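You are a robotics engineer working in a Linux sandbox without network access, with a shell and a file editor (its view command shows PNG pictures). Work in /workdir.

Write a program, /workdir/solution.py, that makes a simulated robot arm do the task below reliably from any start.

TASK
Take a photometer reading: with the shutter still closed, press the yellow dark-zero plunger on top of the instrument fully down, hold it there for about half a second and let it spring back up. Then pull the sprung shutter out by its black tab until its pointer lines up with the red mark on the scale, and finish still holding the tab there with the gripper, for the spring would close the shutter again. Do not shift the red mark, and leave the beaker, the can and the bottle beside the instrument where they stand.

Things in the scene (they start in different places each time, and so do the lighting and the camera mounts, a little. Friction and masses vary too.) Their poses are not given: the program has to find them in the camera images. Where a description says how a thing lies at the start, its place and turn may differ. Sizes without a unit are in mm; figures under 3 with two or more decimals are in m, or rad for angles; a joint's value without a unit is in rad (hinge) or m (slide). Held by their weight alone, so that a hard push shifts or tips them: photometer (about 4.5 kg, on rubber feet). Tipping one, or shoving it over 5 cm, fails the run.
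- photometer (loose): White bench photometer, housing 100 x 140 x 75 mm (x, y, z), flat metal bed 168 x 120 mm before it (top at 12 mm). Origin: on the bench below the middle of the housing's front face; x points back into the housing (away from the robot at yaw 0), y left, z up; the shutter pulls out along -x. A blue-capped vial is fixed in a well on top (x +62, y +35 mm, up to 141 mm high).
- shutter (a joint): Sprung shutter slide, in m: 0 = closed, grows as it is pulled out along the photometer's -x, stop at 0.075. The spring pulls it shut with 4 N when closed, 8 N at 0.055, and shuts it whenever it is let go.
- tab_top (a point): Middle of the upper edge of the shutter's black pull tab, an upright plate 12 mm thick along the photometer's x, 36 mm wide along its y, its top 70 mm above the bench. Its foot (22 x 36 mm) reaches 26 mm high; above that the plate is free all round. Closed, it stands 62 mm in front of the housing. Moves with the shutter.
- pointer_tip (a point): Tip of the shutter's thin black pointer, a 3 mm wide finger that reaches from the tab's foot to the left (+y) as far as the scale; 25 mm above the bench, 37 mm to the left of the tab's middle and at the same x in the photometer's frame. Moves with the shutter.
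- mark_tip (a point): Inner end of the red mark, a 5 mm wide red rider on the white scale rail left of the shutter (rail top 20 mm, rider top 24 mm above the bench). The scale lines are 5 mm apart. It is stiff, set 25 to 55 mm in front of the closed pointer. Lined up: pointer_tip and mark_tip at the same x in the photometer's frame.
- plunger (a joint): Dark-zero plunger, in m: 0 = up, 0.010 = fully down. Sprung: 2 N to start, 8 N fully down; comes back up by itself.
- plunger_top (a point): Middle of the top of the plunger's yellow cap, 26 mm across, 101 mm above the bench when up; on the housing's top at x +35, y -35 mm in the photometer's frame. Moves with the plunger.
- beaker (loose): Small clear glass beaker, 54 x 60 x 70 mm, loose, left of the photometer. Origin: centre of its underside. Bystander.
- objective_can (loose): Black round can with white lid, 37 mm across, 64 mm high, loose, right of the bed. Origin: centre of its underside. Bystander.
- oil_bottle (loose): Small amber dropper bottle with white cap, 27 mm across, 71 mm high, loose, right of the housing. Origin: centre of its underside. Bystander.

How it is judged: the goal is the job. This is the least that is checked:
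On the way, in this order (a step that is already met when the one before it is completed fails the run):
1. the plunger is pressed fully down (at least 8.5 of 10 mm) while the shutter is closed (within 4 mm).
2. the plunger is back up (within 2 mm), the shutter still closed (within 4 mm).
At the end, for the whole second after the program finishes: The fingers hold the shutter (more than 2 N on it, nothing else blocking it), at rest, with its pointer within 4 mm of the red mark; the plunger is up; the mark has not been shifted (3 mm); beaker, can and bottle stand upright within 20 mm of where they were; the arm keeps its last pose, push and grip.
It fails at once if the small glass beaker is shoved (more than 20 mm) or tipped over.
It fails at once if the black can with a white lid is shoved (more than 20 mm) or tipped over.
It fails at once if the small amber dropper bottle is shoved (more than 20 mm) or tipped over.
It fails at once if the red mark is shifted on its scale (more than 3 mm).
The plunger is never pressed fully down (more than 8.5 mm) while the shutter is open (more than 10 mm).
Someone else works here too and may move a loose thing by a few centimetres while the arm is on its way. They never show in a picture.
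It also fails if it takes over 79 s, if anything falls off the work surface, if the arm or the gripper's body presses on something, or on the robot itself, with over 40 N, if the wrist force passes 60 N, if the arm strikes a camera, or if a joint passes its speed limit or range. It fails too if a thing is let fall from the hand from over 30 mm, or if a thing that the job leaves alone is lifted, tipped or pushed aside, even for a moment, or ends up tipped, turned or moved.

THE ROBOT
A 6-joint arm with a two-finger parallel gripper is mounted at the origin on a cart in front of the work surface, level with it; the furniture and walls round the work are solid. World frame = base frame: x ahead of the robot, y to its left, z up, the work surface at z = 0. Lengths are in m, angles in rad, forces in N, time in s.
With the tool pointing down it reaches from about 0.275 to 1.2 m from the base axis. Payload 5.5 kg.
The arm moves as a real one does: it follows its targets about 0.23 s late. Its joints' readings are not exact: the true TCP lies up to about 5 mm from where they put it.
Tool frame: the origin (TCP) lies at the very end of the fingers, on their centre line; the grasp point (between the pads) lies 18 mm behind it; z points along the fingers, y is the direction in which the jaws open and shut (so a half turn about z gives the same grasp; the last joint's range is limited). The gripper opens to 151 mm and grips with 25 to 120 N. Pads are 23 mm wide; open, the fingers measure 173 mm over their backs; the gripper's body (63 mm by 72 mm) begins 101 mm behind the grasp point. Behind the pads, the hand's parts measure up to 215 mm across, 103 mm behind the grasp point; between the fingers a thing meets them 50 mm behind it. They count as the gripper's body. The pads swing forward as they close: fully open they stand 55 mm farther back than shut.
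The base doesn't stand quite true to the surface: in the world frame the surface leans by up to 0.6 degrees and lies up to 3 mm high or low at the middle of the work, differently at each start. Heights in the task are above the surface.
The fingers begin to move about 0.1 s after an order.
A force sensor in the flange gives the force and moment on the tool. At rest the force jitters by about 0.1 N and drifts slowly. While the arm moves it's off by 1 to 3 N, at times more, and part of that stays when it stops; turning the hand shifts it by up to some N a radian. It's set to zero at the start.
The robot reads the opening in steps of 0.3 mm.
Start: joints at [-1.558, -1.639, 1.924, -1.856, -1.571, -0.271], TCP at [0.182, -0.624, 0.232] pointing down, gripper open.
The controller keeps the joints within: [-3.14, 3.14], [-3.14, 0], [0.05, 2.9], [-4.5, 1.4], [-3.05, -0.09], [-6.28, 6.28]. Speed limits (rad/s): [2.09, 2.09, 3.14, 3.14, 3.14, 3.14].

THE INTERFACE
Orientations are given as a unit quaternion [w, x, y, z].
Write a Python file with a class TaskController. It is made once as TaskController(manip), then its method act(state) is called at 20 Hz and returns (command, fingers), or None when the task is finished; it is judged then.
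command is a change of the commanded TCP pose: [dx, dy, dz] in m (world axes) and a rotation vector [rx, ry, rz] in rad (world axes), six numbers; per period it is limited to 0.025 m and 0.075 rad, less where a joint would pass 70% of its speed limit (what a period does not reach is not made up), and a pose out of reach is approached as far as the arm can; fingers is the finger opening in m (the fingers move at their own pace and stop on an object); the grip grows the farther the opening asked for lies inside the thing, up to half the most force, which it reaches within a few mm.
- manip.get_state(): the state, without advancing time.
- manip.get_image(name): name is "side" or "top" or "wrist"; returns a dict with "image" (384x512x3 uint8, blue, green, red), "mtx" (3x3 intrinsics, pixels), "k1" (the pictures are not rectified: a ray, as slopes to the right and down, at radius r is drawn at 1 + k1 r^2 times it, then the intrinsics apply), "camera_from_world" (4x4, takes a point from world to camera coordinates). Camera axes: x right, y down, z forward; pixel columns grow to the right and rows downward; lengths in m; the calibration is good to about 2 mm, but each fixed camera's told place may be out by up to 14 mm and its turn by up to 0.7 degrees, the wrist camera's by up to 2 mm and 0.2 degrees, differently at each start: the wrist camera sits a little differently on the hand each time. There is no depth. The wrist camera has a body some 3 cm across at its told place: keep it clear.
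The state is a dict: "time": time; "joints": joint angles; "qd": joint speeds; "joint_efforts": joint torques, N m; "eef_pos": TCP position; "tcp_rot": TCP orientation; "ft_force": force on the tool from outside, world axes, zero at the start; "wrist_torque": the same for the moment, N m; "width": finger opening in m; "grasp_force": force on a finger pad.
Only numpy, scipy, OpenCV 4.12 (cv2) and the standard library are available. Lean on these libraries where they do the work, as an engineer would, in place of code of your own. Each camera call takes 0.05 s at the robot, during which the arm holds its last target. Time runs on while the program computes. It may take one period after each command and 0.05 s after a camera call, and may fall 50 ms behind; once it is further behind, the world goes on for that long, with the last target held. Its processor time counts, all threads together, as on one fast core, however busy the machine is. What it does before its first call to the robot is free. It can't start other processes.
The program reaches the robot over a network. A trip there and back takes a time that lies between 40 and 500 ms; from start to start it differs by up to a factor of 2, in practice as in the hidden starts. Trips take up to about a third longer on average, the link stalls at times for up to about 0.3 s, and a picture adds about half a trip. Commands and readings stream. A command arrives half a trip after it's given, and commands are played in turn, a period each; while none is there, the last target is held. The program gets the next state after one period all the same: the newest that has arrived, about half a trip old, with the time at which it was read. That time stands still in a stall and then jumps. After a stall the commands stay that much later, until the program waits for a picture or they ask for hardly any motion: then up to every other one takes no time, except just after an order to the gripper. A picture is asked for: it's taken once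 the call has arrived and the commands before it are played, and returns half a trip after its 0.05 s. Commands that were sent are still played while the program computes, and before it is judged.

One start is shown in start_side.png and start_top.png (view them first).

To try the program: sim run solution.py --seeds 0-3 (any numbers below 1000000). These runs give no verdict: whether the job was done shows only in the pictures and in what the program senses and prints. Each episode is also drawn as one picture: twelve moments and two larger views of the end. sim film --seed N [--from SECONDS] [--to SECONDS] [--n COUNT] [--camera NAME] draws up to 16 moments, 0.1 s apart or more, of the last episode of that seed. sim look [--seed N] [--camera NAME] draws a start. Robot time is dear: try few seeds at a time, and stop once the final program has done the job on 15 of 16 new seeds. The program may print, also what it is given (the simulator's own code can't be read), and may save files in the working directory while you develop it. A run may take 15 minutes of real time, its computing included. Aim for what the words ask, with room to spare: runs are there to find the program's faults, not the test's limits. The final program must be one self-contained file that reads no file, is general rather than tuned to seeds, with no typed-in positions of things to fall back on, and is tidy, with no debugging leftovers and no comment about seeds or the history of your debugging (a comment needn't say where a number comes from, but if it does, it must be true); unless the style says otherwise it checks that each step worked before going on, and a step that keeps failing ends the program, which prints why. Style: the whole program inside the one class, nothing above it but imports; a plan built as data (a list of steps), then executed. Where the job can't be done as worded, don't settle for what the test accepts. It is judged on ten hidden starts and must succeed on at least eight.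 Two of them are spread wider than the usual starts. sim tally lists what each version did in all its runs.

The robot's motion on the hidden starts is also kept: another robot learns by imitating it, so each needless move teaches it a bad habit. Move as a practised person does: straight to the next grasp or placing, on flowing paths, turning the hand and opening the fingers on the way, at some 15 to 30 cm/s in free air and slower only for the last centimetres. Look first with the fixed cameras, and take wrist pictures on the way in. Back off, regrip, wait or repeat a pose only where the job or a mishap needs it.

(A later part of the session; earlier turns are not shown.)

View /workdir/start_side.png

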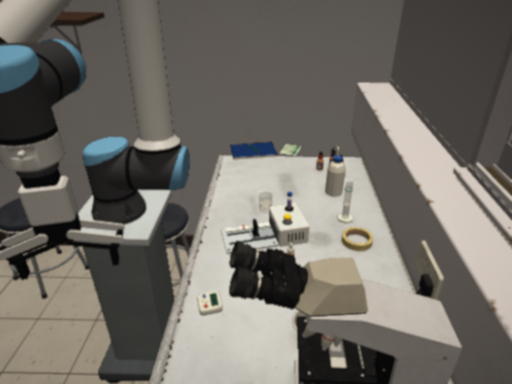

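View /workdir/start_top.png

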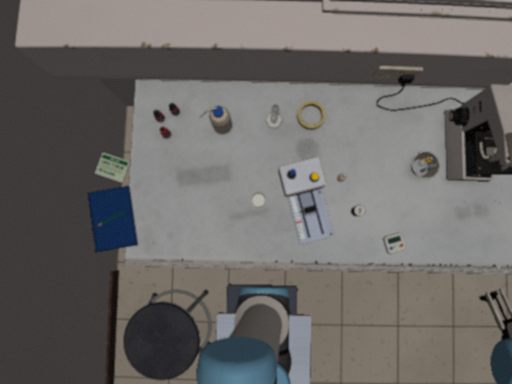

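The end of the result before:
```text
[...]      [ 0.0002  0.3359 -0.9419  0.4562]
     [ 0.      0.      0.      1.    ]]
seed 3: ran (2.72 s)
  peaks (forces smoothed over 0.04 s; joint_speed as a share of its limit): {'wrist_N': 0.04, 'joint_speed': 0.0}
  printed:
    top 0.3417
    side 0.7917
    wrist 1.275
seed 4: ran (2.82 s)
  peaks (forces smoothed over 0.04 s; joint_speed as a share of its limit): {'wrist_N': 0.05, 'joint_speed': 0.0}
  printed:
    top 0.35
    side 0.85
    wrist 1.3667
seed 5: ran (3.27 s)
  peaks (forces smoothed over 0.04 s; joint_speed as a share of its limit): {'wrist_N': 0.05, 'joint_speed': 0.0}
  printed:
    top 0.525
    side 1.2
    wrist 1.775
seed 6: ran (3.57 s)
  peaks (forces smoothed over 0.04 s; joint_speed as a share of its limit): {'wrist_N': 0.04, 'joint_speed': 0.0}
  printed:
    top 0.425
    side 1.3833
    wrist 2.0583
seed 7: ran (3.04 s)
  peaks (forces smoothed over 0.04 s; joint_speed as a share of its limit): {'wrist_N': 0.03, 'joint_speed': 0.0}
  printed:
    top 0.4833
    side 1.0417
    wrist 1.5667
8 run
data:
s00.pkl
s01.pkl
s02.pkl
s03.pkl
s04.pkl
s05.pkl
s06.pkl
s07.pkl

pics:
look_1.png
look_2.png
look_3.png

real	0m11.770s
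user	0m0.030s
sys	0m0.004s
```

```bash
cd /workdir; ls -R run | head; cat > v.py <<'E'
import pickle,cv2,numpy as np
from scipy.spatial.transform import Rotation as R
np.set_printoptions(precision=4,suppress=True)
ims=[];ims2=[]
for k in range(8):
    d=pickle.load(open('data/s%02d.pkl'%k,'rb'))
    ims.append(cv2.resize(d['top']['image'][90:270,190:390],None,fx=2.5,fy=2.5,interpolation=cv2.INTER_CUBIC))
    ims2.append(cv2.resize(d['side']['image'][140:280,200:360],None,fx=3,fy=3,interpolation=cv2.INTER_CUBIC))
    st=d['st'];T=np.eye(4);T[:3,:3]=R.from_quat(st['tcp_rot'],scalar_first=True).as_matrix();T[:3,3]=st['eef_pos']
    if k<2: print(np.linalg.inv(T)@np.linalg.inv(d['wrist']['camera_from_world']))
    print(np.linalg.inv(d['top']['camera_from_world'])[:3,3],np.linalg.inv(d['side']['camera_from_world'])[:3,3])
cv2.imwrite('a.png',np.vstack([np.hstack(ims[:4]),np.hstack(ims[4:])]))
cv2.imwrite('b.png',np.vstack([np.hstack(ims2[:4]),np.hstack(ims2[4:])]))
E
python3 v.py
```

View /workdir/a.png

View /workdir/b.png

```text
[[-0.0015 -0.9419 -0.3359  0.0915]
 [ 1.     -0.0015 -0.0004  0.0215]
 [-0.0001 -0.3359  0.9419 -0.2242]
 [ 0.      0.      0.      1.    ]]
[0.4089 0.0004 1.4283] [ 0.5652 -1.1649  0.8101]
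[[-0.0015 -0.9419 -0.3359  0.0915]
 [ 1.     -0.0015 -0.0004  0.0215]
 [-0.0002 -0.3359  0.9419 -0.2242]
 [ 0.      0.      0.      1.    ]]
[0.4297 0.0224 1.3921] [ 0.5661 -1.1586  0.8225]
[0.4117 0.0063 1.4189] [ 0.5329 -1.1604  0.8112]
[0.4285 0.0215 1.405 ] [ 0.5416 -1.1677  0.7942]
[0.4298 0.0222 1.388 ] [ 0.5538 -1.1591  0.8285]
[0.3979 0.0056 1.4173] [ 0.567  -1.1762  0.8005]
[ 0.4121 -0.0006  1.4244] [ 0.5468 -1.163   0.8301]
[0.4104 0.0164 1.39  ] [ 0.5372 -1.1845  0.7883]
ls: cannot access 'run': No such file or directory
```

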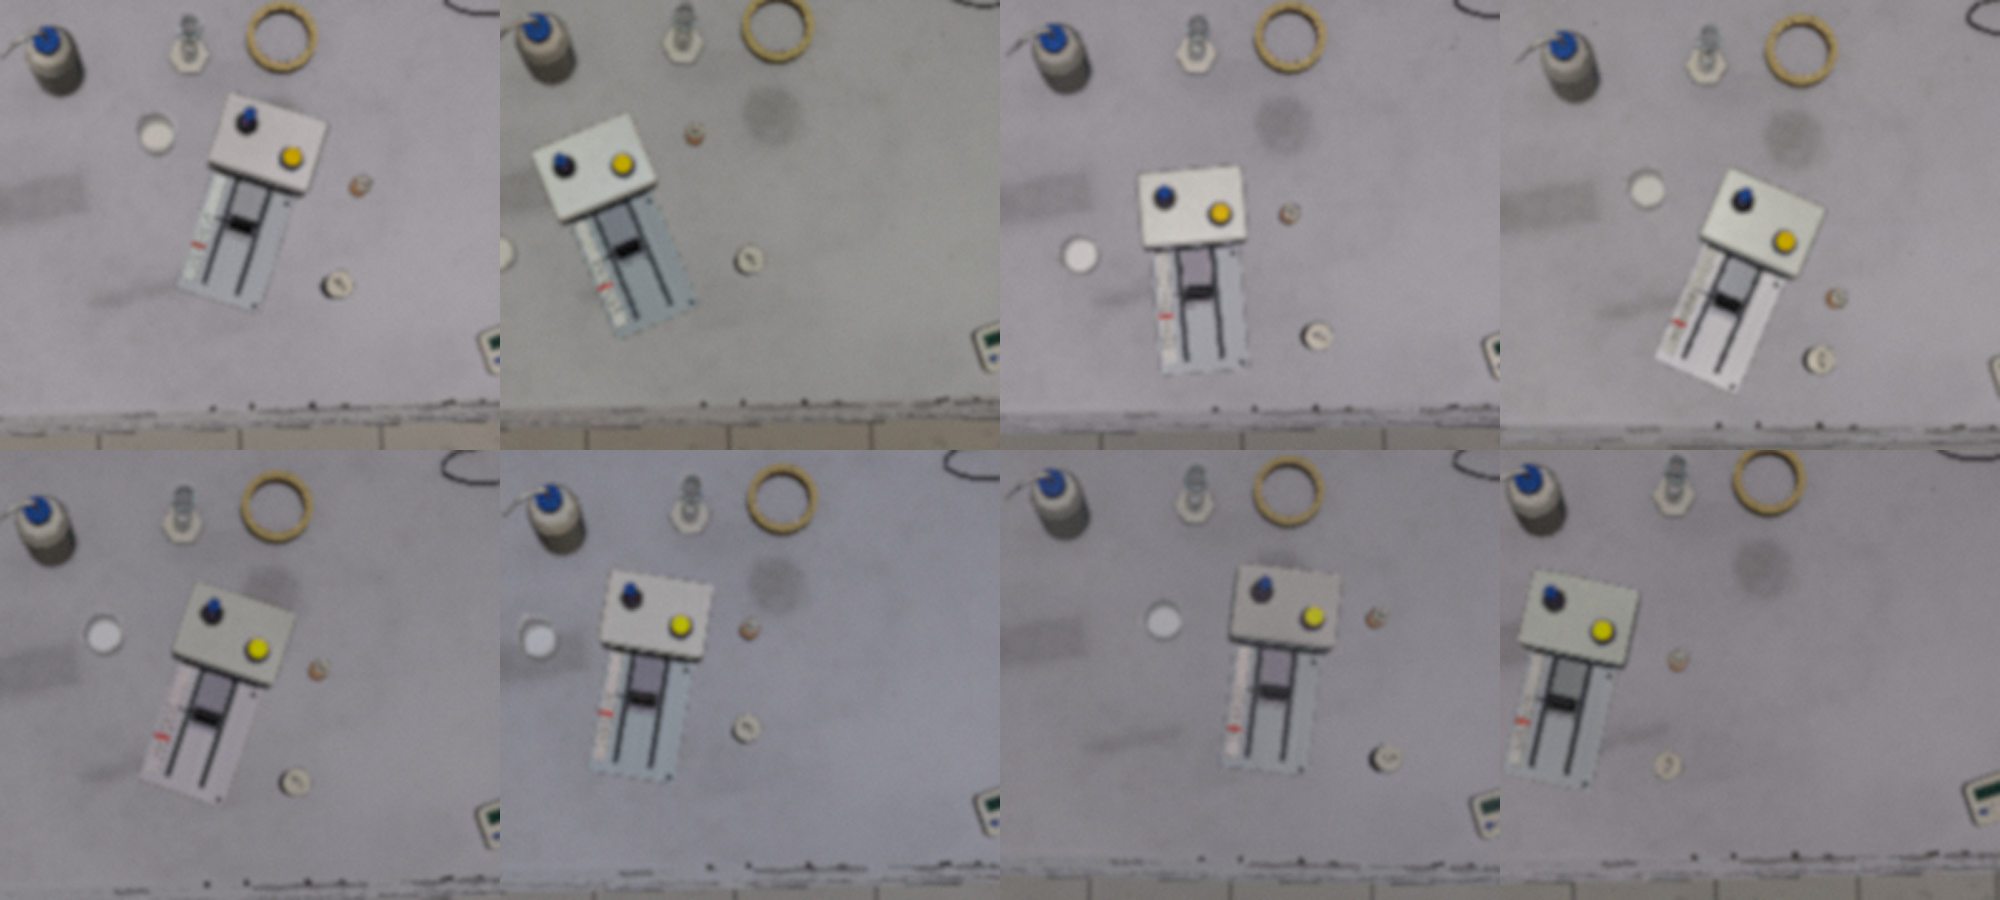

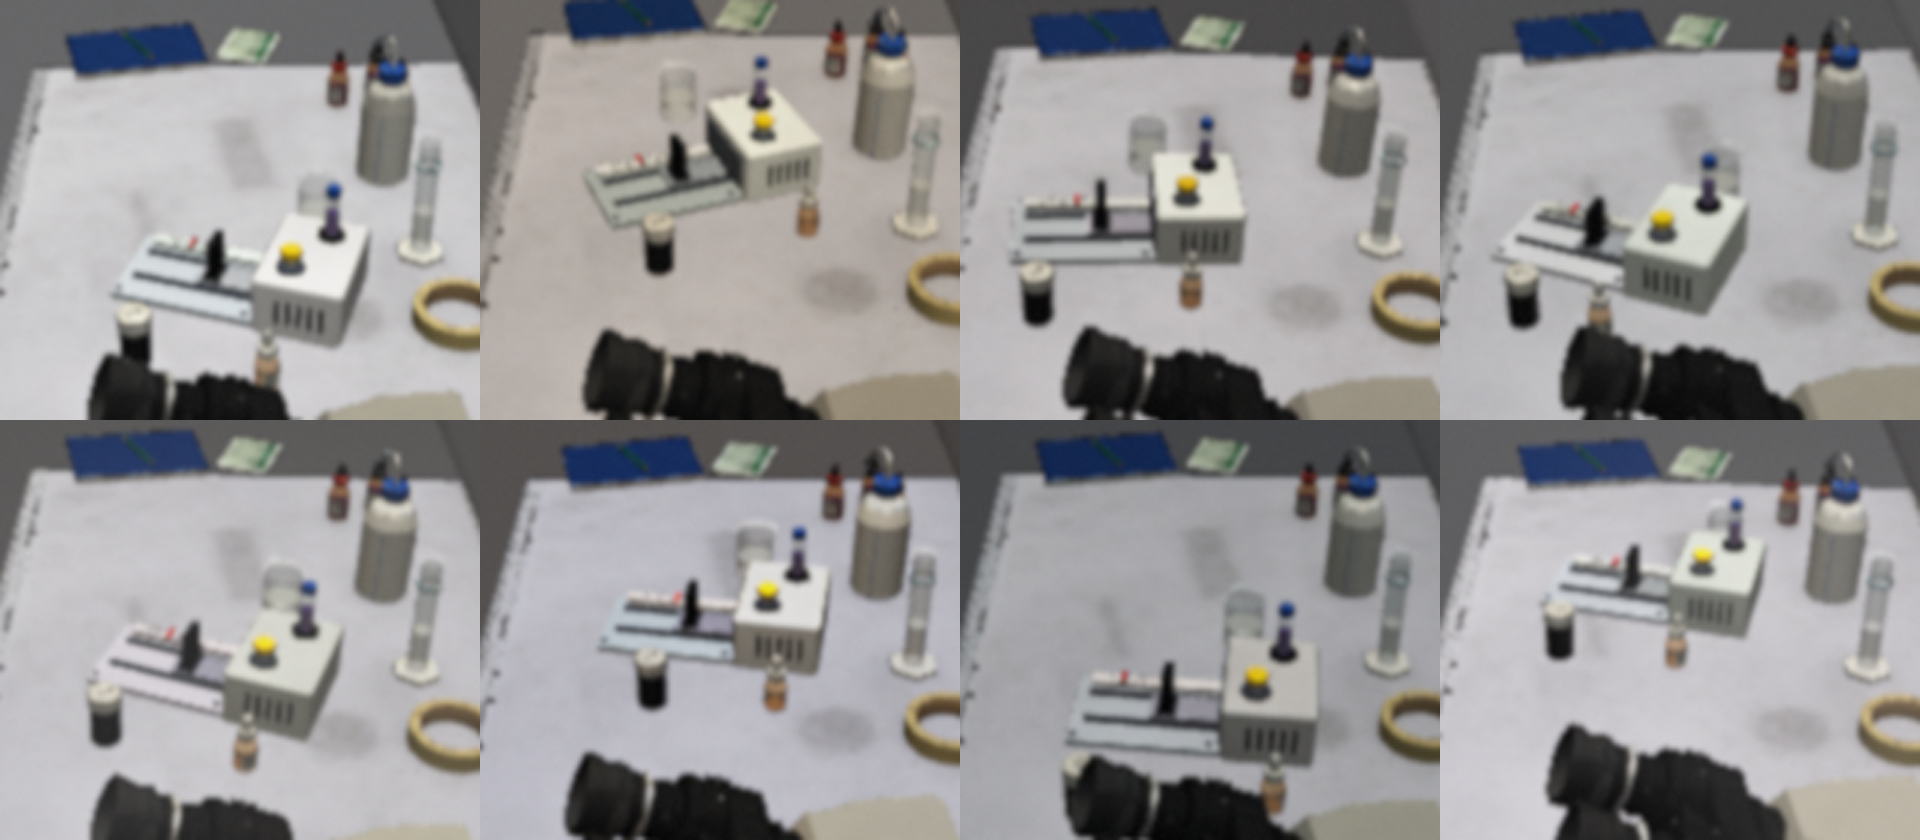

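```bash
cd /workdir; cat > probe1.py <<'E'
import numpy as np, pickle, time, os, cv2
from scipy.spatial.transform import Rotation as R
def back(im,px,z):
    p=cv2.undistortPoints(np.array([[px]],float),im['mtx'],np.array([im['k1'],0,0,0.]))[0,0]
    T=np.linalg.inv(im['camera_from_world']);d=T[:3,:3]@[p[0],p[1],1]
    return T[:3,3]+d*(z-T[2,3])/d[2]
def blobs(im,lo,hi,amin=4):
    h=cv2.cvtColor(im['image'],cv2.COLOR_BGR2HSV)
    n,l,s,c=cv2.connectedComponentsWithStats(cv2.inRange(h,lo,hi))
    return [c[i] for i in range(1,n) if s[i,4]>=amin]
def find(im,amin=4):
    best=None
    for y in blobs(im,(18,170,90),(38,255,255),amin*3):
        for b in blobs(im,(100,140,50),(122,255,255),amin):
            Y=back(im,y,.1);B=back(im,b,.138);e=abs(np.linalg.norm((B-Y)[:2])-.075)
            if best is None or e<best[0]: best=(e,Y,np.arctan2(*(B-Y)[1::-1])-np.arctan2(70,27))
    print(best);return best[1],best[2]
class TaskController:
    def __init__(s, manip):
        s.m=manip;s.g=None;s.log=[];s.pics=[];s.w=0.
    def act(s, st):
        s.st=st
        if s.g is None:
            s.p=st['eef_pos'].copy();r=R.from_quat(st['tcp_rot'],scalar_first=True).as_matrix();s.a=np.arctan2(r[1,0],r[0,0]);s.g=s.run()
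        s.log.append((dict(st),s.p.copy(),s.w))
        c=next(s.g,None)
        if c is None:
            pickle.dump((s.log,s.pics),open('/workdir/data/p1_%d.pkl'%(time.time()*1000%1e9),'wb'));return None
        return c,s.w
    def move(s,p,a,T,lin=False):
        p0,a0=s.p.copy(),s.a;n=int(T*20)
        for i in range(1,n+1):
            u=i/n
            if not lin:u=u*u*(3-2*u)
            q=p0+(p-p0)*u;b=a0+(a-a0)*u
            c=np.r_[q-s.p,0,0,b-s.a];s.p=q;s.a=b;yield c
    def wait(s,T):
        for i in range(int(T*20)): yield np.zeros(6)
    def pic(s,n='wrist'):
        im=s.m.get_image(n);s.pics.append((im,len(s.log)));return im
    def run(s):
        Y,yaw=find(s.pic('top'))
        a=yaw+np.pi/2
        yield from s.move(Y+[0,0,.11],a,4)
        s.pic();yield from s.wait(1)
        Y,yaw=find(s.pic(),20);a=yaw+np.pi/2
        yield from s.move(Y+[0,0,.04],a,1);yield from s.wait(.8)
        Y,yaw=find(s.pic(),20)
        yield from s.move(Y+[0,0,.012],a,1);yield from s.wait(.8)
        for i in range(400):
            yield from s.move(s.p-[0,0,.0002],a,.05,True)
            if s.st['ft_force'][2]>13:break
        yield from s.wait(1);s.pic()
        yield from s.move(Y+[0,0,.025],a,1)
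        ex=np.array([np.cos(yaw),np.sin(yaw),0]);ey=np.array([-ex[1],ex[0],0])
        tab=Y-.097*ex+.035*ey
        s.w=.04
        yield from s.move(tab+[0,0,.02],a,1.2);yield from s.wait(.8);s.pic()
        yield from s.move(tab+[0,0,-.015],a,.8);yield from s.wait(.8);s.pic()
E
time sim run probe1.py --seeds 0-1; ls data pics
```

```text
seed 0: stopped at 17.55 s: the force at the wrist passed 60 N (17.55 s)
  peaks (forces smoothed over 0.04 s; joint_speed as a share of its limit): {'wrist_N': 60.39, 'joint_speed': 0.21}
  printed:
    (np.float64(0.0012089193435037004), array([ 0.57294533, -0.11811187,  0.1       ]), np.float64(-0.4052543921401146))
    (np.float64(0.0004136611024788961), array([ 0.57088082, -0.12164925,  0.1       ]), np.float64(-0.4045234958225181))
    (np.float64(0.0022480562470043736), array([ 0.5724009 , -0.11912042,  0.1       ]), np.float64(-0.41843456569666126))
seed 1: stopped at 6.87 s: the program stopped with an error, or used up its computing time (6.87 s)
  peaks (forces smoothed over 0.04 s; joint_speed as a share of its limit): {'wrist_N': 0.61, 'joint_speed': 0.31}
  printed:
    Traceback (most recent call last):
      File "/workdir/probe1.py", line 26, in act
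        c=next(s.g,None)
      File "/workdir/probe1.py", line 46, in run
        Y,yaw=find(s.pic(),20);a=yaw+np.pi/2
              ~~~~^^^^^^^^^^^^
      File "/workdir/probe1.py", line 17, in find
        print(best);return best[1],best[2]
                           ~~~~^^^
    TypeError: 'NoneType' object is not subscriptable
    (np.float64(0.0013297271985083375), array([0.62964717, 0.07785775, 0.1       ]), np.float64(0.3897589552432601))
    None
seed 0 drawn, picture: /workdir/pics/film_10_0.png
seed 1 drawn, picture: /workdir/pics/film_10_1.png
2 run
data:
s00.pkl
s01.pkl
s02.pkl
s03.pkl
s04.pkl
s05.pkl
s06.pkl
s07.pkl

pics:
film_10_0.png
film_10_1.png
look_1.png
look_2.png
look_3.png

real	0m18.798s
user	0m0.025s
sys	0m0.008s
```

View /workdir/pics/film_10_0.png

```bash
cd /workdir; sim film --seed 1 --from 3 --to 6.8 --n 6 --camera wrist
```

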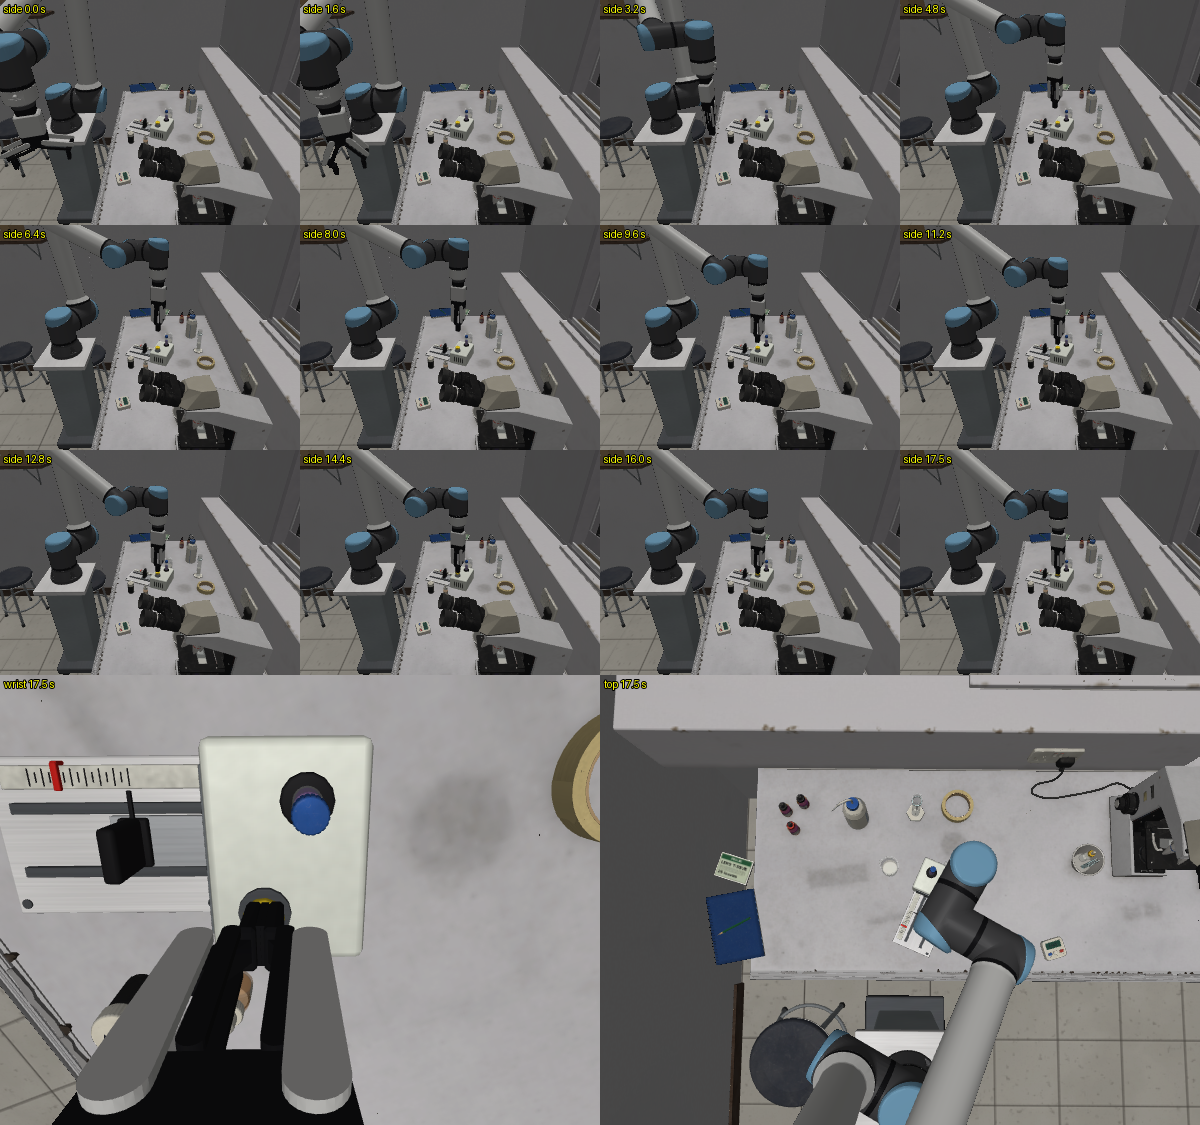

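```text
picture: /workdir/pics/part_0_1.png
```

View /workdir/pics/part_0_1.png

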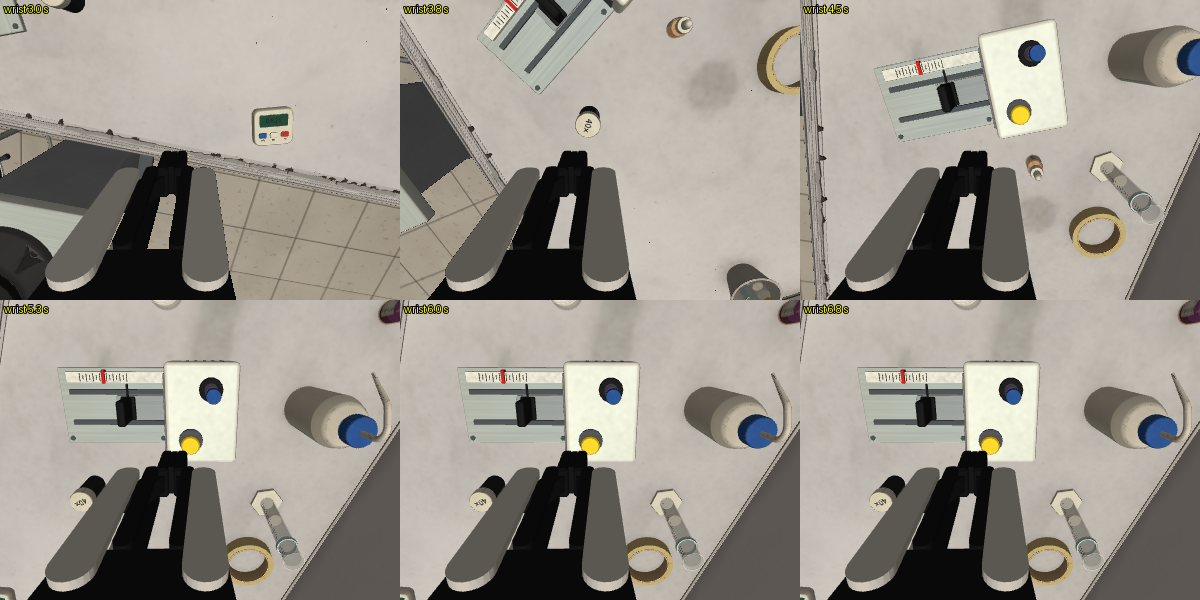

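```bash
cd /workdir; python3 - <<'E'
s=open('probe1.py').read()
s=s.replace("(18,170,90)","(18,140,90)").replace("(100,140,50)","(100,110,50)")
s=s.replace("""        s.log.append(""","""        if len(s.log)%40==39: s.save()
        s.log.append(""")
s=s.replace("""            pickle.dump((s.log,s.pics),open('/workdir/data/p1_%d.pkl'%(time.time()*1000%1e9),'wb'));return None
        return c,s.w""","""            s.save();return None
        return c,s.w
    def save(s):
        if not hasattr(s,'fn'): s.fn='/workdir/data/p1_%.3f.pkl'%s.pics[0][0]['mtx'][0,0]
        pickle.dump((s.log,s.pics),open(s.fn,'wb'))""")
i=s.index("    def run(s)")
s=s[:i]+'''    def run(s):
        Y,yaw=find(s.pic('top'))
        a=yaw+np.pi/2
        ex=np.array([np.cos(yaw),np.sin(yaw),0]);ey=np.array([-ex[1],ex[0],0])
        yield from s.move(Y+[0,0,.08]-.04*ey,a,4)
        s.pic();yield from s.wait(.5)
        Y,yaw=find(s.pic(),20);a=yaw+np.pi/2
        ex=np.array([np.cos(yaw),np.sin(yaw),0]);ey=np.array([-ex[1],ex[0],0])
        yield from s.move(Y+[0,0,.03]-.02*ey,a,1)
        Y,yaw=find(s.pic(),20)
        yield from s.move(Y+[0,0,.012],a,.6)
        f0=s.st['ft_force'][2]
        for i in range(600):
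            f=s.st['ft_force'][2]-f0
            yield from s.move(s.p-[0,0,.0003 if f<3.5 else .00005],a,.05,True)
            if f>11:break
        yield from s.wait(1.5);s.pic()
        yield from s.move(Y+[0,0,.025],a,1)
        ex=np.array([np.cos(yaw),np.sin(yaw),0]);ey=np.array([-ex[1],ex[0],0])
        tab=Y-.097*ex+.035*ey
        s.w=.04
        yield from s.move(tab+[0,0,.0],a,1.2);s.pic()
        yield from s.move(tab+[0,0,-.052]-.002*ex,a,1);yield from s.wait(.5);s.pic()
        s.w=.008;yield from s.wait(1.5);s.pic()
        yield from s.move(s.p-.035*ex,a,1);yield from s.wait(.8);s.pic()
'''
open('probe1.py','w').write(s)
E
time sim run probe1.py --seeds 0-1; ls data
```

```text
seed 0: ran (28.87 s)
  peaks (forces smoothed over 0.04 s; joint_speed as a share of its limit): {'wrist_N': 24.33, 'joint_speed': 0.2}
  printed:
    (np.float64(0.00014096973568986093), array([ 0.57266154, -0.11849026,  0.1       ]), np.float64(-0.40441805864589053))
    (np.float64(0.0011507159095614228), array([ 0.57074316, -0.12134429,  0.1       ]), np.float64(-0.4035166851821572))
    (np.float64(0.0012391681361908352), array([ 0.5709057 , -0.12175496,  0.1       ]), np.float64(-0.4031754719786228))
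seed 1: ran (28.34 s)
  peaks (forces smoothed over 0.04 s; joint_speed as a share of its limit): {'wrist_N': 20.95, 'joint_speed': 0.29}
  printed:
    (np.float64(0.0011460496762655675), array([0.63013717, 0.07822851, 0.1       ]), np.float64(0.382288810412166))
    (np.float64(0.0012433359209888528), array([0.64524852, 0.06130888, 0.1       ]), np.float64(0.36124198358019344))
    (np.float64(0.000488677974369342), array([0.64528575, 0.06144231, 0.1       ]), np.float64(0.3741413952773458))
seed 0 drawn, picture: /workdir/pics/film_12_0.png
seed 1 drawn, picture: /workdir/pics/film_12_1.png
2 run
p1_414.320.pkl
s00.pkl
s01.pkl
s02.pkl
s03.pkl
s04.pkl
s05.pkl
s06.pkl
s07.pkl

real	0m31.536s
user	0m0.037s
sys	0m0.000s
```

```bash
cd /workdir; cat > v2.py <<'E'
import pickle,cv2,numpy as np,sys
np.set_printoptions(precision=2,suppress=True,linewidth=200)
log,pics=pickle.load(open(sys.argv[1],'rb'))
ims=[p[0]['image'] for p in pics[1:]]
while len(ims)%3: ims.append(ims[0]*0)
cv2.imwrite('a.png',np.vstack([np.hstack(ims[i:i+3]) for i in range(0,len(ims),3)]))
print([p[1] for p in pics],pics[1][0].keys())
for i,(st,p,w) in enumerate(log):
    if i%3==0 or 120<i<170: print(i,'%.2f'%st['time'],p*1e3,(st['eef_pos']-p)*1e3,st['ft_force'],'%.1f %.1f'%(st['width']*1e3,st['grasp_force']))
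E
python3 v2.py data/p1_414.320.pkl
```

View /workdir/a.png

```text
[1, 81, 91, 111, 289, 333, 363, 393, 429] dict_keys(['image', 'mtx', 'k1', 'camera_from_world'])
0 0.00 [ 182.   -624.02  232.01] [0. 0. 0.] [0. 0. 0.] 150.9 0.0
3 0.57 [ 183.9  -621.28  231.8 ] [-1.9  -2.74  0.21] [0.09 0.08 0.07] 150.9 0.0
6 0.71 [ 189.42 -613.35  231.18] [ -7.43 -10.66   0.83] [-0.05  0.06 -0.18] 150.9 0.0
9 0.82 [ 198.26 -600.66  230.18] [-16.26 -23.36   1.83] [-0.05 -0.13  0.04] 150.9 0.0
12 0.97 [ 210.13 -583.61  228.85] [-27.98 -40.22   3.16] [-0.17 -0.06 -0.08] 145.6 0.0
15 1.15 [ 224.73 -562.64  227.21] [-40.61 -58.33   4.55] [ 0.12  0.35 -0.5 ] 121.7 0.0
18 1.23 [ 241.78 -538.15  225.3 ] [-56.34 -80.94   6.32] [-0.43 -0.04  0.54] 108.2 0.0
21 1.42 [ 260.97 -510.58  223.14] [-69.25 -99.56   7.78] [ 0.31 -0.03 -0.55] 72.5 0.0
24 1.55 [ 282.02 -480.35  220.78] [ -82.54 -118.78    9.32] [ 0.44  0.53 -0.03] 51.2 0.0
27 1.77 [ 304.63 -447.87  218.24] [ -87.3  -125.9     9.91] [-0.07  0.69 -0.33] 16.4 0.0
30 1.82 [ 328.51 -413.57  215.55] [-106.23 -153.21   12.09] [0.19 0.78 0.44] 8.5 0.0
33 1.94 [ 353.37 -377.86  212.76] [-117.51 -169.66   13.42] [1.97 1.8  0.04] 0.0 0.0
36 2.18 [ 378.92 -341.17  209.89] [-112.43 -162.87   12.92] [ 1.39  2.03 -0.41] 0.0 0.0
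39 2.37 [ 404.85 -303.92  206.98] [-111.94 -162.61   12.9 ] [1.7  2.27 0.1 ] 0.0 0.0
42 2.48 [ 430.88 -266.53  204.06] [-121.32 -176.33   13.96] [ 1.53  2.58 -0.51] 0.0 0.0
45 2.58 [ 456.71 -229.42  201.15] [-131.23 -190.79   15.08] [ 1.17  4.19 -0.38] 0.0 0.0
48 2.82 [ 482.06 -193.01  198.31] [-116.42 -169.96   13.35] [0.44 3.33 0.72] 0.0 0.0
51 2.97 [ 506.63 -157.73  195.55] [-115.33 -168.57   13.19] [-0.02  4.56  0.22] 0.0 0.0
54 3.08 [ 530.12 -123.98  192.91] [-120.14 -175.57   13.71] [ 0.19  4.14 -0.51] 0.0 0.0
57 3.27 [552.24 -92.2  190.43] [-109.28 -160.02   12.42] [-0.31  5.53 -0.33] 0.0 0.0
60 3.40 [572.71 -62.81 188.13] [-107.1  -156.85   12.25] [-0.08  5.01  0.48] -0.0 0.0
63 3.56 [591.22 -36.22 186.05] [ -99.38 -145.62   11.42] [-1.52  5.54 -0.49] 0.0 0.0
66 3.67 [607.48 -12.86 184.22] [ -98.24 -143.85   11.31] [-1.62  6.31 -0.38] 0.0 0.0
69 3.83 [621.2    6.85 182.68] [ -86.36 -126.52   10.01] [-2.04  6.16 -0.36] 0.0 0.0
72 3.96 [632.09  22.49 181.46] [ -79.18 -115.96    9.22] [-3.15  6.25 -1.39] 0.0 0.0
75 4.09 [639.86  33.65 180.58] [ -68.94 -100.97    8.07] [-2.2   6.01 -0.66] 0.0 0.0
78 4.31 [644.21  39.89 180.1 ] [-47.36 -69.46   5.6 ] [-1.75  5.74 -0.8 ] 0.0 0.0
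81 5.16 [645.06  41.12 180.  ] [-0.69 -1.01  0.07] [-3.79  5.44  0.61] 0.0 0.0
84 5.28 [645.06  41.12 180.  ] [-0.25 -0.36  0.02] [-4.03  5.95  0.11] 0.0 0.0
87 5.37 [645.06  41.12 180.  ] [-0.12 -0.18  0.01] [-3.91  5.8   0.84] 0.0 0.0
90 5.48 [645.06  41.12 180.  ] [-0.05 -0.07  0.  ] [-4.12  5.83  0.4 ] 0.0 0.0
93 6.34 [645.5   41.21 176.96] [-0.44 -0.09  3.04] [-4.47  5.73  0.7 ] 0.0 0.0
96 6.48 [646.63  41.44 169.2 ] [-1.57 -0.32 10.8 ] [-4.11  5.54  0.64] -0.0 0.0
99 6.64 [648.15  41.75 158.74] [-3.08 -0.63 21.24] [-4.41  5.48  0.83] -0.0 0.0
102 6.79 [649.76  42.08 147.6 ] [-4.5  -0.94 31.44] [-3.83  5.39  0.54] 0.0 0.0
105 6.93 [651.18  42.37 137.81] [-5.35 -1.13 37.67] [-3.93  5.71  0.41] 0.0 0.0
108 7.08 [652.11  42.56 131.4 ] [-5.28 -1.12 37.28] [-4.28  5.06  0.54] 0.0 0.0
111 7.93 [652.18  42.97 129.65] [-0.02 -0.39  1.1 ] [-3.65  5.1   0.46] 0.0 0.0
114 8.08 [650.49  47.48 125.33] [ 1.77 -4.89  4.88] [-3.47  4.91  0.8 ] 0.0 0.0
117 8.20 [647.93  54.35 118.77] [  4.37 -11.75  11.31] [-3.32  5.33  0.58] -0.0 0.0
120 8.38 [645.81  60.05 113.33] [  6.49 -17.34  16.59] [-3.58  5.09  1.08] 0.0 0.0
121 8.43 [645.42  61.07 112.35] [  6.81 -18.15  17.37] [-3.93  4.72  0.62] 0.0 0.0
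122 8.45 [645.29  61.44 112.  ] [  6.88 -18.3   17.52] [-3.44  5.24  0.3 ] -0.0 0.0
123 8.50 [645.29  61.44 111.7 ] [  6.65 -17.62  17.17] [-3.35  5.02  0.93] -0.0 0.0
124 8.55 [645.29  61.44 111.4 ] [  6.28 -16.59  16.49] [-3.93  5.29  0.98] 0.0 0.0
125 8.59 [645.29  61.44 111.1 ] [  5.87 -15.48  15.73] [-3.8   5.26  0.45] 0.0 0.0
126 8.64 [645.29  61.44 110.8 ] [  5.27 -13.89  14.5 ] [-4.34  4.97  0.37] 0.0 0.0
127 8.69 [645.29  61.44 110.5 ] [  4.59 -12.07  13.06] [-4.15  4.95 -0.01] 0.0 0.0
128 8.74 [645.29  61.44 110.2 ] [  3.85 -10.13  11.49] [-3.43  5.12 -0.01] -0.0 0.0
129 8.80 [645.29  61.44 109.9 ] [ 2.98 -7.85  9.59] [-4.09  5.34 -0.01] -0.0 0.0
130 8.85 [645.29  61.44 109.6 ] [ 2.27 -6.    8.11] [-3.81  5.37  0.42] 0.0 0.0
131 8.90 [645.29  61.44 109.3 ] [ 1.63 -4.38  6.85] [-4.28  5.24  0.19] 0.0 0.0
132 8.97 [645.29  61.44 109.  ] [ 0.92 -2.56  5.35] [-4.51  5.77 -0.6 ] -0.0 0.0
133 9.03 [645.29  61.44 108.7 ] [ 0.62 -1.74  4.78] [-3.74  4.9  -0.5 ] -0.0 0.0
134 9.07 [645.29  61.44 108.4 ] [ 0.41 -1.18  4.38] [-3.82  4.85 -0.17] -0.0 0.0
135 9.13 [645.29  61.44 108.1 ] [ 0.25 -0.73  4.03] [-3.9   4.89  0.22] 0.0 0.0
136 9.18 [645.29  61.44 107.8 ] [ 0.17 -0.49  3.86] [-3.35  4.83  0.41] 0.0 0.0
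137 9.23 [645.29  61.44 107.5 ] [ 0.11 -0.32  3.75] [-3.61  5.36  0.54] -0.0 0.0
138 9.26 [645.29  61.44 107.2 ] [ 0.09 -0.26  3.87] [-3.82  5.39  0.62] -0.0 0.0
139 9.31 [645.29  61.44 106.9 ] [ 0.06 -0.17  3.83] [-3.87  5.76  0.14] 0.0 0.0
140 9.36 [645.29  61.44 106.6 ] [ 0.04 -0.11  3.81] [-4.03  5.26  0.3 ] 0.0 0.0
141 9.41 [645.29  61.44 106.3 ] [ 0.03 -0.07  3.79] [-3.94  5.68  0.44] 0.0 0.0
142 9.46 [645.29  61.44 106.  ] [ 0.02 -0.05  3.79] [-3.71  5.18 -0.26] 0.0 0.0
143 9.51 [645.29  61.44 105.7 ] [ 0.01 -0.03  3.78] [-3.86  5.15  0.33] -0.0 0.0
144 9.56 [645.29  61.44 105.4 ] [ 0.01 -0.02  3.78] [-3.48  5.38  0.65] 0.0 0.0
145 9.62 [645.29  61.44 105.1 ] [-0.   -0.01  3.7 ] [-3.69  5.34  0.82] -0.0 0.0
146 9.68 [645.29  61.44 104.8 ] [-0.   -0.01  3.76] [-3.44  5.73  0.44] 0.0 0.0
147 9.72 [645.29  61.44 104.5 ] [-0.   -0.    3.82] [-3.45  5.3   0.59] 0.0 0.0
148 9.74 [645.29  61.44 104.2 ] [ 0.   -0.    4.04] [-3.68  5.49  1.37] 0.0 0.0
149 9.79 [645.29  61.44 103.9 ] [ 0.   -0.01  4.08] [-4.1   5.26  0.79] -0.0 0.0
150 9.84 [645.29  61.44 103.6 ] [ 0.   -0.    4.11] [-4.22  5.45  0.8 ] 0.0 0.0
151 9.89 [645.29  61.44 103.3 ] [0.   0.   4.13] [-4.03  5.3   0.37] 0.0 0.0
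152 9.95 [645.29  61.44 103.  ] [0.  0.  4.1] [-4.56  5.24  0.12] -0.0 0.0
153 10.00 [645.29  61.44 102.7 ] [0.   0.   4.11] [-4.23  5.29 -0.08] 0.0 0.0
154 10.05 [645.29  61.44 102.4 ] [0.   0.   4.12] [-4.03  5.5   0.59] 0.0 0.0
155 10.11 [645.29  61.44 102.1 ] [-0.    0.    4.07] [-4.42  5.24  0.8 ] 0.0 0.0
156 10.16 [645.29  61.44 101.8 ] [-0.   -0.    4.07] [-3.81  4.74  0.53] 0.0 0.0
157 10.21 [645.29  61.44 101.5 ] [0.   0.   4.07] [-3.63  5.17  0.51] -0.0 0.0
158 10.25 [645.29  61.44 101.2 ] [-0.    0.    4.12] [-3.71  4.95  0.13] 0.0 0.0
159 10.30 [645.29  61.44 100.9 ] [-0.    0.    4.12] [-3.61  5.07  0.14] 0.0 0.0
160 10.35 [645.29  61.44 100.6 ] [0.   0.   4.13] [-3.99  4.85  0.53] 0.0 0.0
161 10.40 [645.29  61.44 100.3 ] [-0.   -0.    4.13] [-3.57  5.35  0.33] 0.0 0.0
162 10.47 [645.29  61.44 100.  ] [-0.    0.    3.98] [-3.48  5.41  0.36] -0.0 0.0
163 10.53 [645.29  61.44  99.7 ] [ 0.   -0.    3.98] [-3.94  5.54  0.47] -0.0 0.0
164 10.57 [645.29  61.44  99.4 ] [-0.    0.    4.03] [-3.69  5.64  0.12] -0.0 0.0
165 10.61 [645.29  61.44  99.1 ] [0.   0.   4.08] [-3.26  5.64  0.08] 0.0 0.0
166 10.66 [645.29  61.44  98.8 ] [ 0.03 -0.01  4.11] [-4.11  5.65  2.64] 0.0 1.0
167 10.71 [645.29  61.44  98.5 ] [ 0.06 -0.01  4.18] [-4.28  5.48  2.38] 0.0 1.1
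168 10.78 [645.29  61.44  98.2 ] [ 0.07 -0.01  4.05] [-4.34  5.79  2.56] 0.0 1.2
169 10.83 [645.29  61.44  97.9 ] [ 0.07 -0.02  4.06] [-4.31  5.32  2.6 ] 0.0 1.3
171 10.93 [645.29  61.44  97.3 ] [ 0.08 -0.02  4.13] [-4.51  5.33  3.01] 0.0 1.4
174 11.07 [645.29  61.44  96.4 ] [ 0.09 -0.02  4.2 ] [-4.7   5.73  3.5 ] 0.0 1.7
177 11.19 [645.29  61.44  95.5 ] [ 0.1  -0.02  4.37] [-5.07  5.7   3.99] 0.0 1.9
180 11.38 [645.29  61.44  95.35] [ 0.12 -0.03  3.45] [-4.77  5.4   4.47] 0.0 2.1
183 11.46 [645.29  61.44  95.2 ] [ 0.12 -0.03  3.11] [-5.52  5.27  5.01] 0.0 2.3
186 11.66 [645.29  61.44  95.05] [ 0.14 -0.03  2.1 ] [-5.68  4.96  5.5 ] 0.0 2.6
189 11.81 [645.29  61.44  94.9 ] [ 0.14 -0.04  1.42] [-6.44  5.18  5.19] 0.0 2.8
192 11.95 [645.29  61.44  94.75] [ 0.15 -0.04  1.09] [-6.48  4.78  5.88] 0.0 2.9
195 12.09 [645.29  61.44  94.6 ] [ 0.16 -0.04  0.98] [-6.12  4.73  6.22] 0.0 3.0
198 12.28 [645.29  61.44  94.45] [ 0.16 -0.04  0.94] [-6.35  4.78  6.13] 0.0 3.1
201 12.40 [645.29  61.44  94.3 ] [ 0.16 -0.04  1.  ] [-6.4   4.63  6.46] 0.0 3.1
204 12.55 [645.29  61.44  94.15] [ 0.16 -0.04  1.03] [-6.52  4.98  6.74] 0.0 3.1
207 12.72 [645.29  61.44  94.  ] [ 0.16 -0.04  1.01] [-6.9   5.18  7.05] 0.0 3.2
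210 12.87 [645.29  61.44  93.85] [ 0.17 -0.04  1.  ] [-6.87  5.26  6.97] 0.0 3.2
213 13.02 [645.29  61.44  93.7 ] [ 0.17 -0.04  0.97] [-6.72  4.89  7.09] 0.0 3.3
216 13.17 [645.29  61.44  93.55] [ 0.17 -0.04  0.96] [-6.96  5.48  7.4 ] 0.0 3.3
219 13.29 [645.29  61.44  93.4 ] [ 0.17 -0.04  0.98] [-6.99  5.37  7.42] 0.0 3.3
222 13.43 [645.29  61.44  93.25] [ 0.17 -0.04  1.  ] [-6.81  5.47  7.62] 0.0 3.4
225 13.56 [645.29  61.44  93.1 ] [ 0.18 -0.05  1.03] [-6.75  5.45  7.69] 0.0 3.4
228 13.78 [645.29  61.44  92.95] [ 0.18 -0.05  0.97] [-6.87  5.52  7.4 ] 0.0 3.5
231 13.93 [645.29  61.44  92.8 ] [ 0.18 -0.05  0.97] [-6.93  5.76  7.41] 0.0 3.5
234 14.07 [645.29  61.44  92.65] [ 0.18 -0.05  0.98] [-6.82  5.97  7.63] 0.0 3.5
237 14.21 [645.29  61.44  92.5 ] [ 0.18 -0.05  1.  ] [-6.92  5.77  7.71] 0.0 3.6
240 14.26 [645.29  61.44  92.35] [ 0.18 -0.05  1.1 ] [-6.92  5.32  7.64] 0.0 3.6
243 14.51 [645.29  61.44  92.2 ] [ 0.19 -0.05  1.01] [-7.07  6.    7.5 ] 0.0 3.7
246 14.64 [645.29  61.44  92.05] [ 0.19 -0.05  1.  ] [-7.36  6.01  7.83] 0.0 3.7
249 14.82 [645.29  61.44  91.9 ] [ 0.19 -0.05  1.  ] [-7.19  5.46  8.  ] 0.0 3.7
252 14.94 [645.29  61.44  91.75] [ 0.19 -0.05  1.07] [-7.55  6.04  8.02] 0.0 3.9
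255 15.10 [645.29  61.44  91.6 ] [ 0.23 -0.06  1.16] [-7.99  5.36  9.76] 0.0 4.7
258 15.28 [645.29  61.44  91.45] [ 0.31 -0.08  1.22] [-9.38  5.61 12.1 ] 0.0 6.1
261 15.37 [645.29  61.44  91.45] [ 0.34 -0.08  1.18] [-9.71  5.64 13.74] 0.0 6.6
264 15.52 [645.29  61.44  91.45] [ 0.39 -0.09  1.12] [-10.33   5.89  15.2 ] 0.0 7.6
267 15.69 [645.29  61.44  91.45] [ 0.44 -0.11  1.06] [-11.25   5.83  17.26] 0.0 8.6
270 15.84 [645.29  61.44  91.45] [ 0.48 -0.12  1.01] [-12.31   5.77  18.56] 0.0 9.3
273 15.99 [645.29  61.44  91.45] [ 0.49 -0.12  1.  ] [-12.46   5.75  18.93] 0.0 9.5
276 16.16 [645.29  61.44  91.45] [ 0.49 -0.12  1.  ] [-12.66   5.91  18.85] 0.0 9.5
279 16.32 [645.29  61.44  91.45] [ 0.5  -0.12  0.99] [-12.71   6.21  19.2 ] 0.0 9.5
282 16.48 [645.29  61.44  91.45] [ 0.5  -0.12  0.99] [-12.84   5.9   19.2 ] 0.0 9.5
285 16.62 [645.29  61.44  91.45] [ 0.5  -0.12  0.99] [-12.71   6.27  19.34] 0.0 9.5
288 16.76 [645.29  61.44  91.45] [ 0.5  -0.12  0.99] [-12.82   5.78  19.04] 0.0 9.5
291 17.52 [645.29  61.44  93.49] [ 0.49 -0.12 -1.05] [-12.68   5.84  19.15] 0.0 9.5
294 17.72 [645.29  61.44  98.7 ] [ 0.5  -0.12 -6.25] [-12.77   5.98  19.1 ] 0.0 9.5
297 17.88 [645.29  61.44 105.72] [  0.49  -0.12 -13.27] [-12.89   5.59  18.71] 0.0 9.4
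300 18.02 [645.29  61.44 113.19] [  0.27  -0.06 -20.41] [-8.75  5.9   8.42] 0.0 4.2
303 18.18 [645.29  61.44 119.76] [  0.12  -0.03 -24.7 ] [-6.27  4.98  5.83] 0.0 2.9
306 18.32 [645.29  61.44 124.06] [  0.08  -0.01 -24.17] [-5.77  5.18  3.54] 0.0 1.6
309 18.46 [644.76  61.43 124.87] [  0.54   0.01 -19.95] [-4.44  4.73 -0.16] 0.0 0.0
312 18.58 [637.65  61.23 123.15] [  7.68   0.21 -13.33] [-3.65  5.36 -0.67] 0.0 0.0
315 18.76 [624.09  60.85 119.86] [21.22  0.59 -3.33] [-3.44  4.8  -0.3 ] 0.0 0.0
318 18.93 [606.51  60.36 115.6 ] [38.85  1.07  6.16] [-3.69  5.04  0.46] 0.0 0.0
321 19.07 [587.32  59.83 110.94] [57.25  1.52 12.79] [-3.48  4.62 -0.05] 14.4 0.0
324 19.21 [568.93  59.31 106.48] [71.03  1.93 16.91] [-3.36  5.21  0.14] 37.1 0.0
327 19.32 [553.76  58.89 102.8 ] [78.54  2.15 18.92] [-3.2   4.78 -0.09] 40.0 0.0
330 19.40 [544.23  58.63 100.49] [81.6   2.21 19.79] [-2.74  4.4  -0.08] 40.0 0.0
333 20.31 [542.19  58.56  99.62] [1.87 0.06 0.86] [-3.82  5.39 -0.81] 40.0 0.0
336 20.48 [542.01  58.49  94.59] [0.67 0.09 5.53] [-3.43  5.54 -0.65] 40.0 0.0
339 20.61 [541.68  58.36  85.35] [ 0.68  0.21 14.69] [-3.49  5.06 -0.23] 40.0 0.0
342 20.73 [541.27  58.2   74.  ] [ 0.99  0.37 25.99] [-3.44  4.82  0.43] 40.0 0.0
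345 20.83 [540.87  58.05  62.65] [ 1.39  0.51 36.81] [-3.64  4.45  0.33] 40.0 0.0
348 21.02 [540.54  57.92  53.41] [ 1.6   0.56 41.25] [-3.51  5.03  0.7 ] 40.0 0.0
351 21.19 [540.36  57.84  48.38] [ 1.36  0.53 38.01] [-3.12  5.53  0.  ] 40.0 0.0
354 21.31 [540.34  57.84  48.  ] [ 1.3   0.43 32.7 ] [-3.78  5.48  0.76] 40.0 0.0
357 21.44 [540.34  57.84  48.  ] [ 0.99  0.31 24.17] [-4.04  4.99  0.11] 40.0 0.0
360 21.59 [540.34  57.84  48.  ] [ 0.58  0.18 14.14] [-3.39  5.05  0.06] 40.0 0.0
363 22.40 [540.34  57.84  48.  ] [-0.01  0.    0.03] [-4.28  5.43  0.21] 40.0 0.0
366 22.55 [540.34  57.84  48.  ] [-0.01  0.    0.01] [-4.1   5.19  0.26] 40.0 0.0
369 22.73 [540.34  57.84  48.  ] [-0.01  0.    0.  ] [-3.72  5.31  0.12] 40.0 0.0
372 22.86 [540.34  57.84  48.  ] [-0.  0.  0.] [-3.93  5.45  0.5 ] 37.4 0.0
375 23.02 [540.34  57.84  48.  ] [0.34 0.05 0.19] [1.09 9.23 2.13] 12.5 2.2
378 23.19 [540.34  57.84  48.  ] [0.86 0.21 0.62] [-1.33 10.29  6.15] 9.5 47.9
381 23.29 [540.34  57.84  48.  ] [0.86 0.22 0.62] [-1.05 10.18  6.21] 9.5 47.9
384 23.43 [540.34  57.84  48.  ] [0.86 0.22 0.62] [-1.56 10.36  6.37] 9.5 47.9
387 23.62 [540.34  57.84  48.  ] [0.86 0.22 0.62] [-1.15 10.1   6.5 ] 9.5 47.9
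390 23.73 [540.34  57.84  48.  ] [0.86 0.22 0.62] [-1.18 10.41  6.08] 9.5 47.9
393 24.52 [540.11  57.75  48.  ] [1.09 0.31 0.62] [-1.31 10.66  6.05] 9.5 47.9
396 24.68 [536.95  56.51  48.  ] [4.25 1.55 0.62] [-1.19 10.31  6.43] 9.5 47.9
399 24.84 [531.16  54.24  48.  ] [10.04  3.82  0.62] [-1.34 10.25  6.62] 9.5 47.9
402 24.98 [524.05  51.44  48.  ] [17.07  6.58  0.63] [-0.81 10.55  5.62] 9.5 47.8
405 25.11 [516.94  48.65  48.  ] [23.33  9.03  0.64] [ 0.19 10.58  5.88] 9.5 47.8
408 25.23 [511.15  46.38  48.  ] [26.87 10.4   0.66] [-0.05 10.49  5.79] 9.5 47.8
411 25.32 [508.    45.14  48.  ] [27.61 10.67  0.68] [ 0.82 10.4   5.76] 9.5 47.8
414 25.52 [507.76  45.05  48.  ] [19.9   7.6   0.75] [ 0.84 10.48  4.84] 9.5 47.8
417 25.62 [507.76  45.05  48.  ] [15.43  5.83  0.78] [ 1.31 10.39  5.37] 9.5 47.9
420 25.77 [507.76  45.05  48.  ] [9.24 3.35 0.83] [ 1.53 10.86  6.23] 9.5 47.9
423 26.02 [507.76  45.05  48.  ] [2.98 0.82 0.9 ] [2.15 9.93 6.56] 9.5 48.0
426 26.17 [507.76  45.05  48.  ] [1.83 0.36 0.91] [ 1.68 10.17  6.55] 9.5 48.0
```

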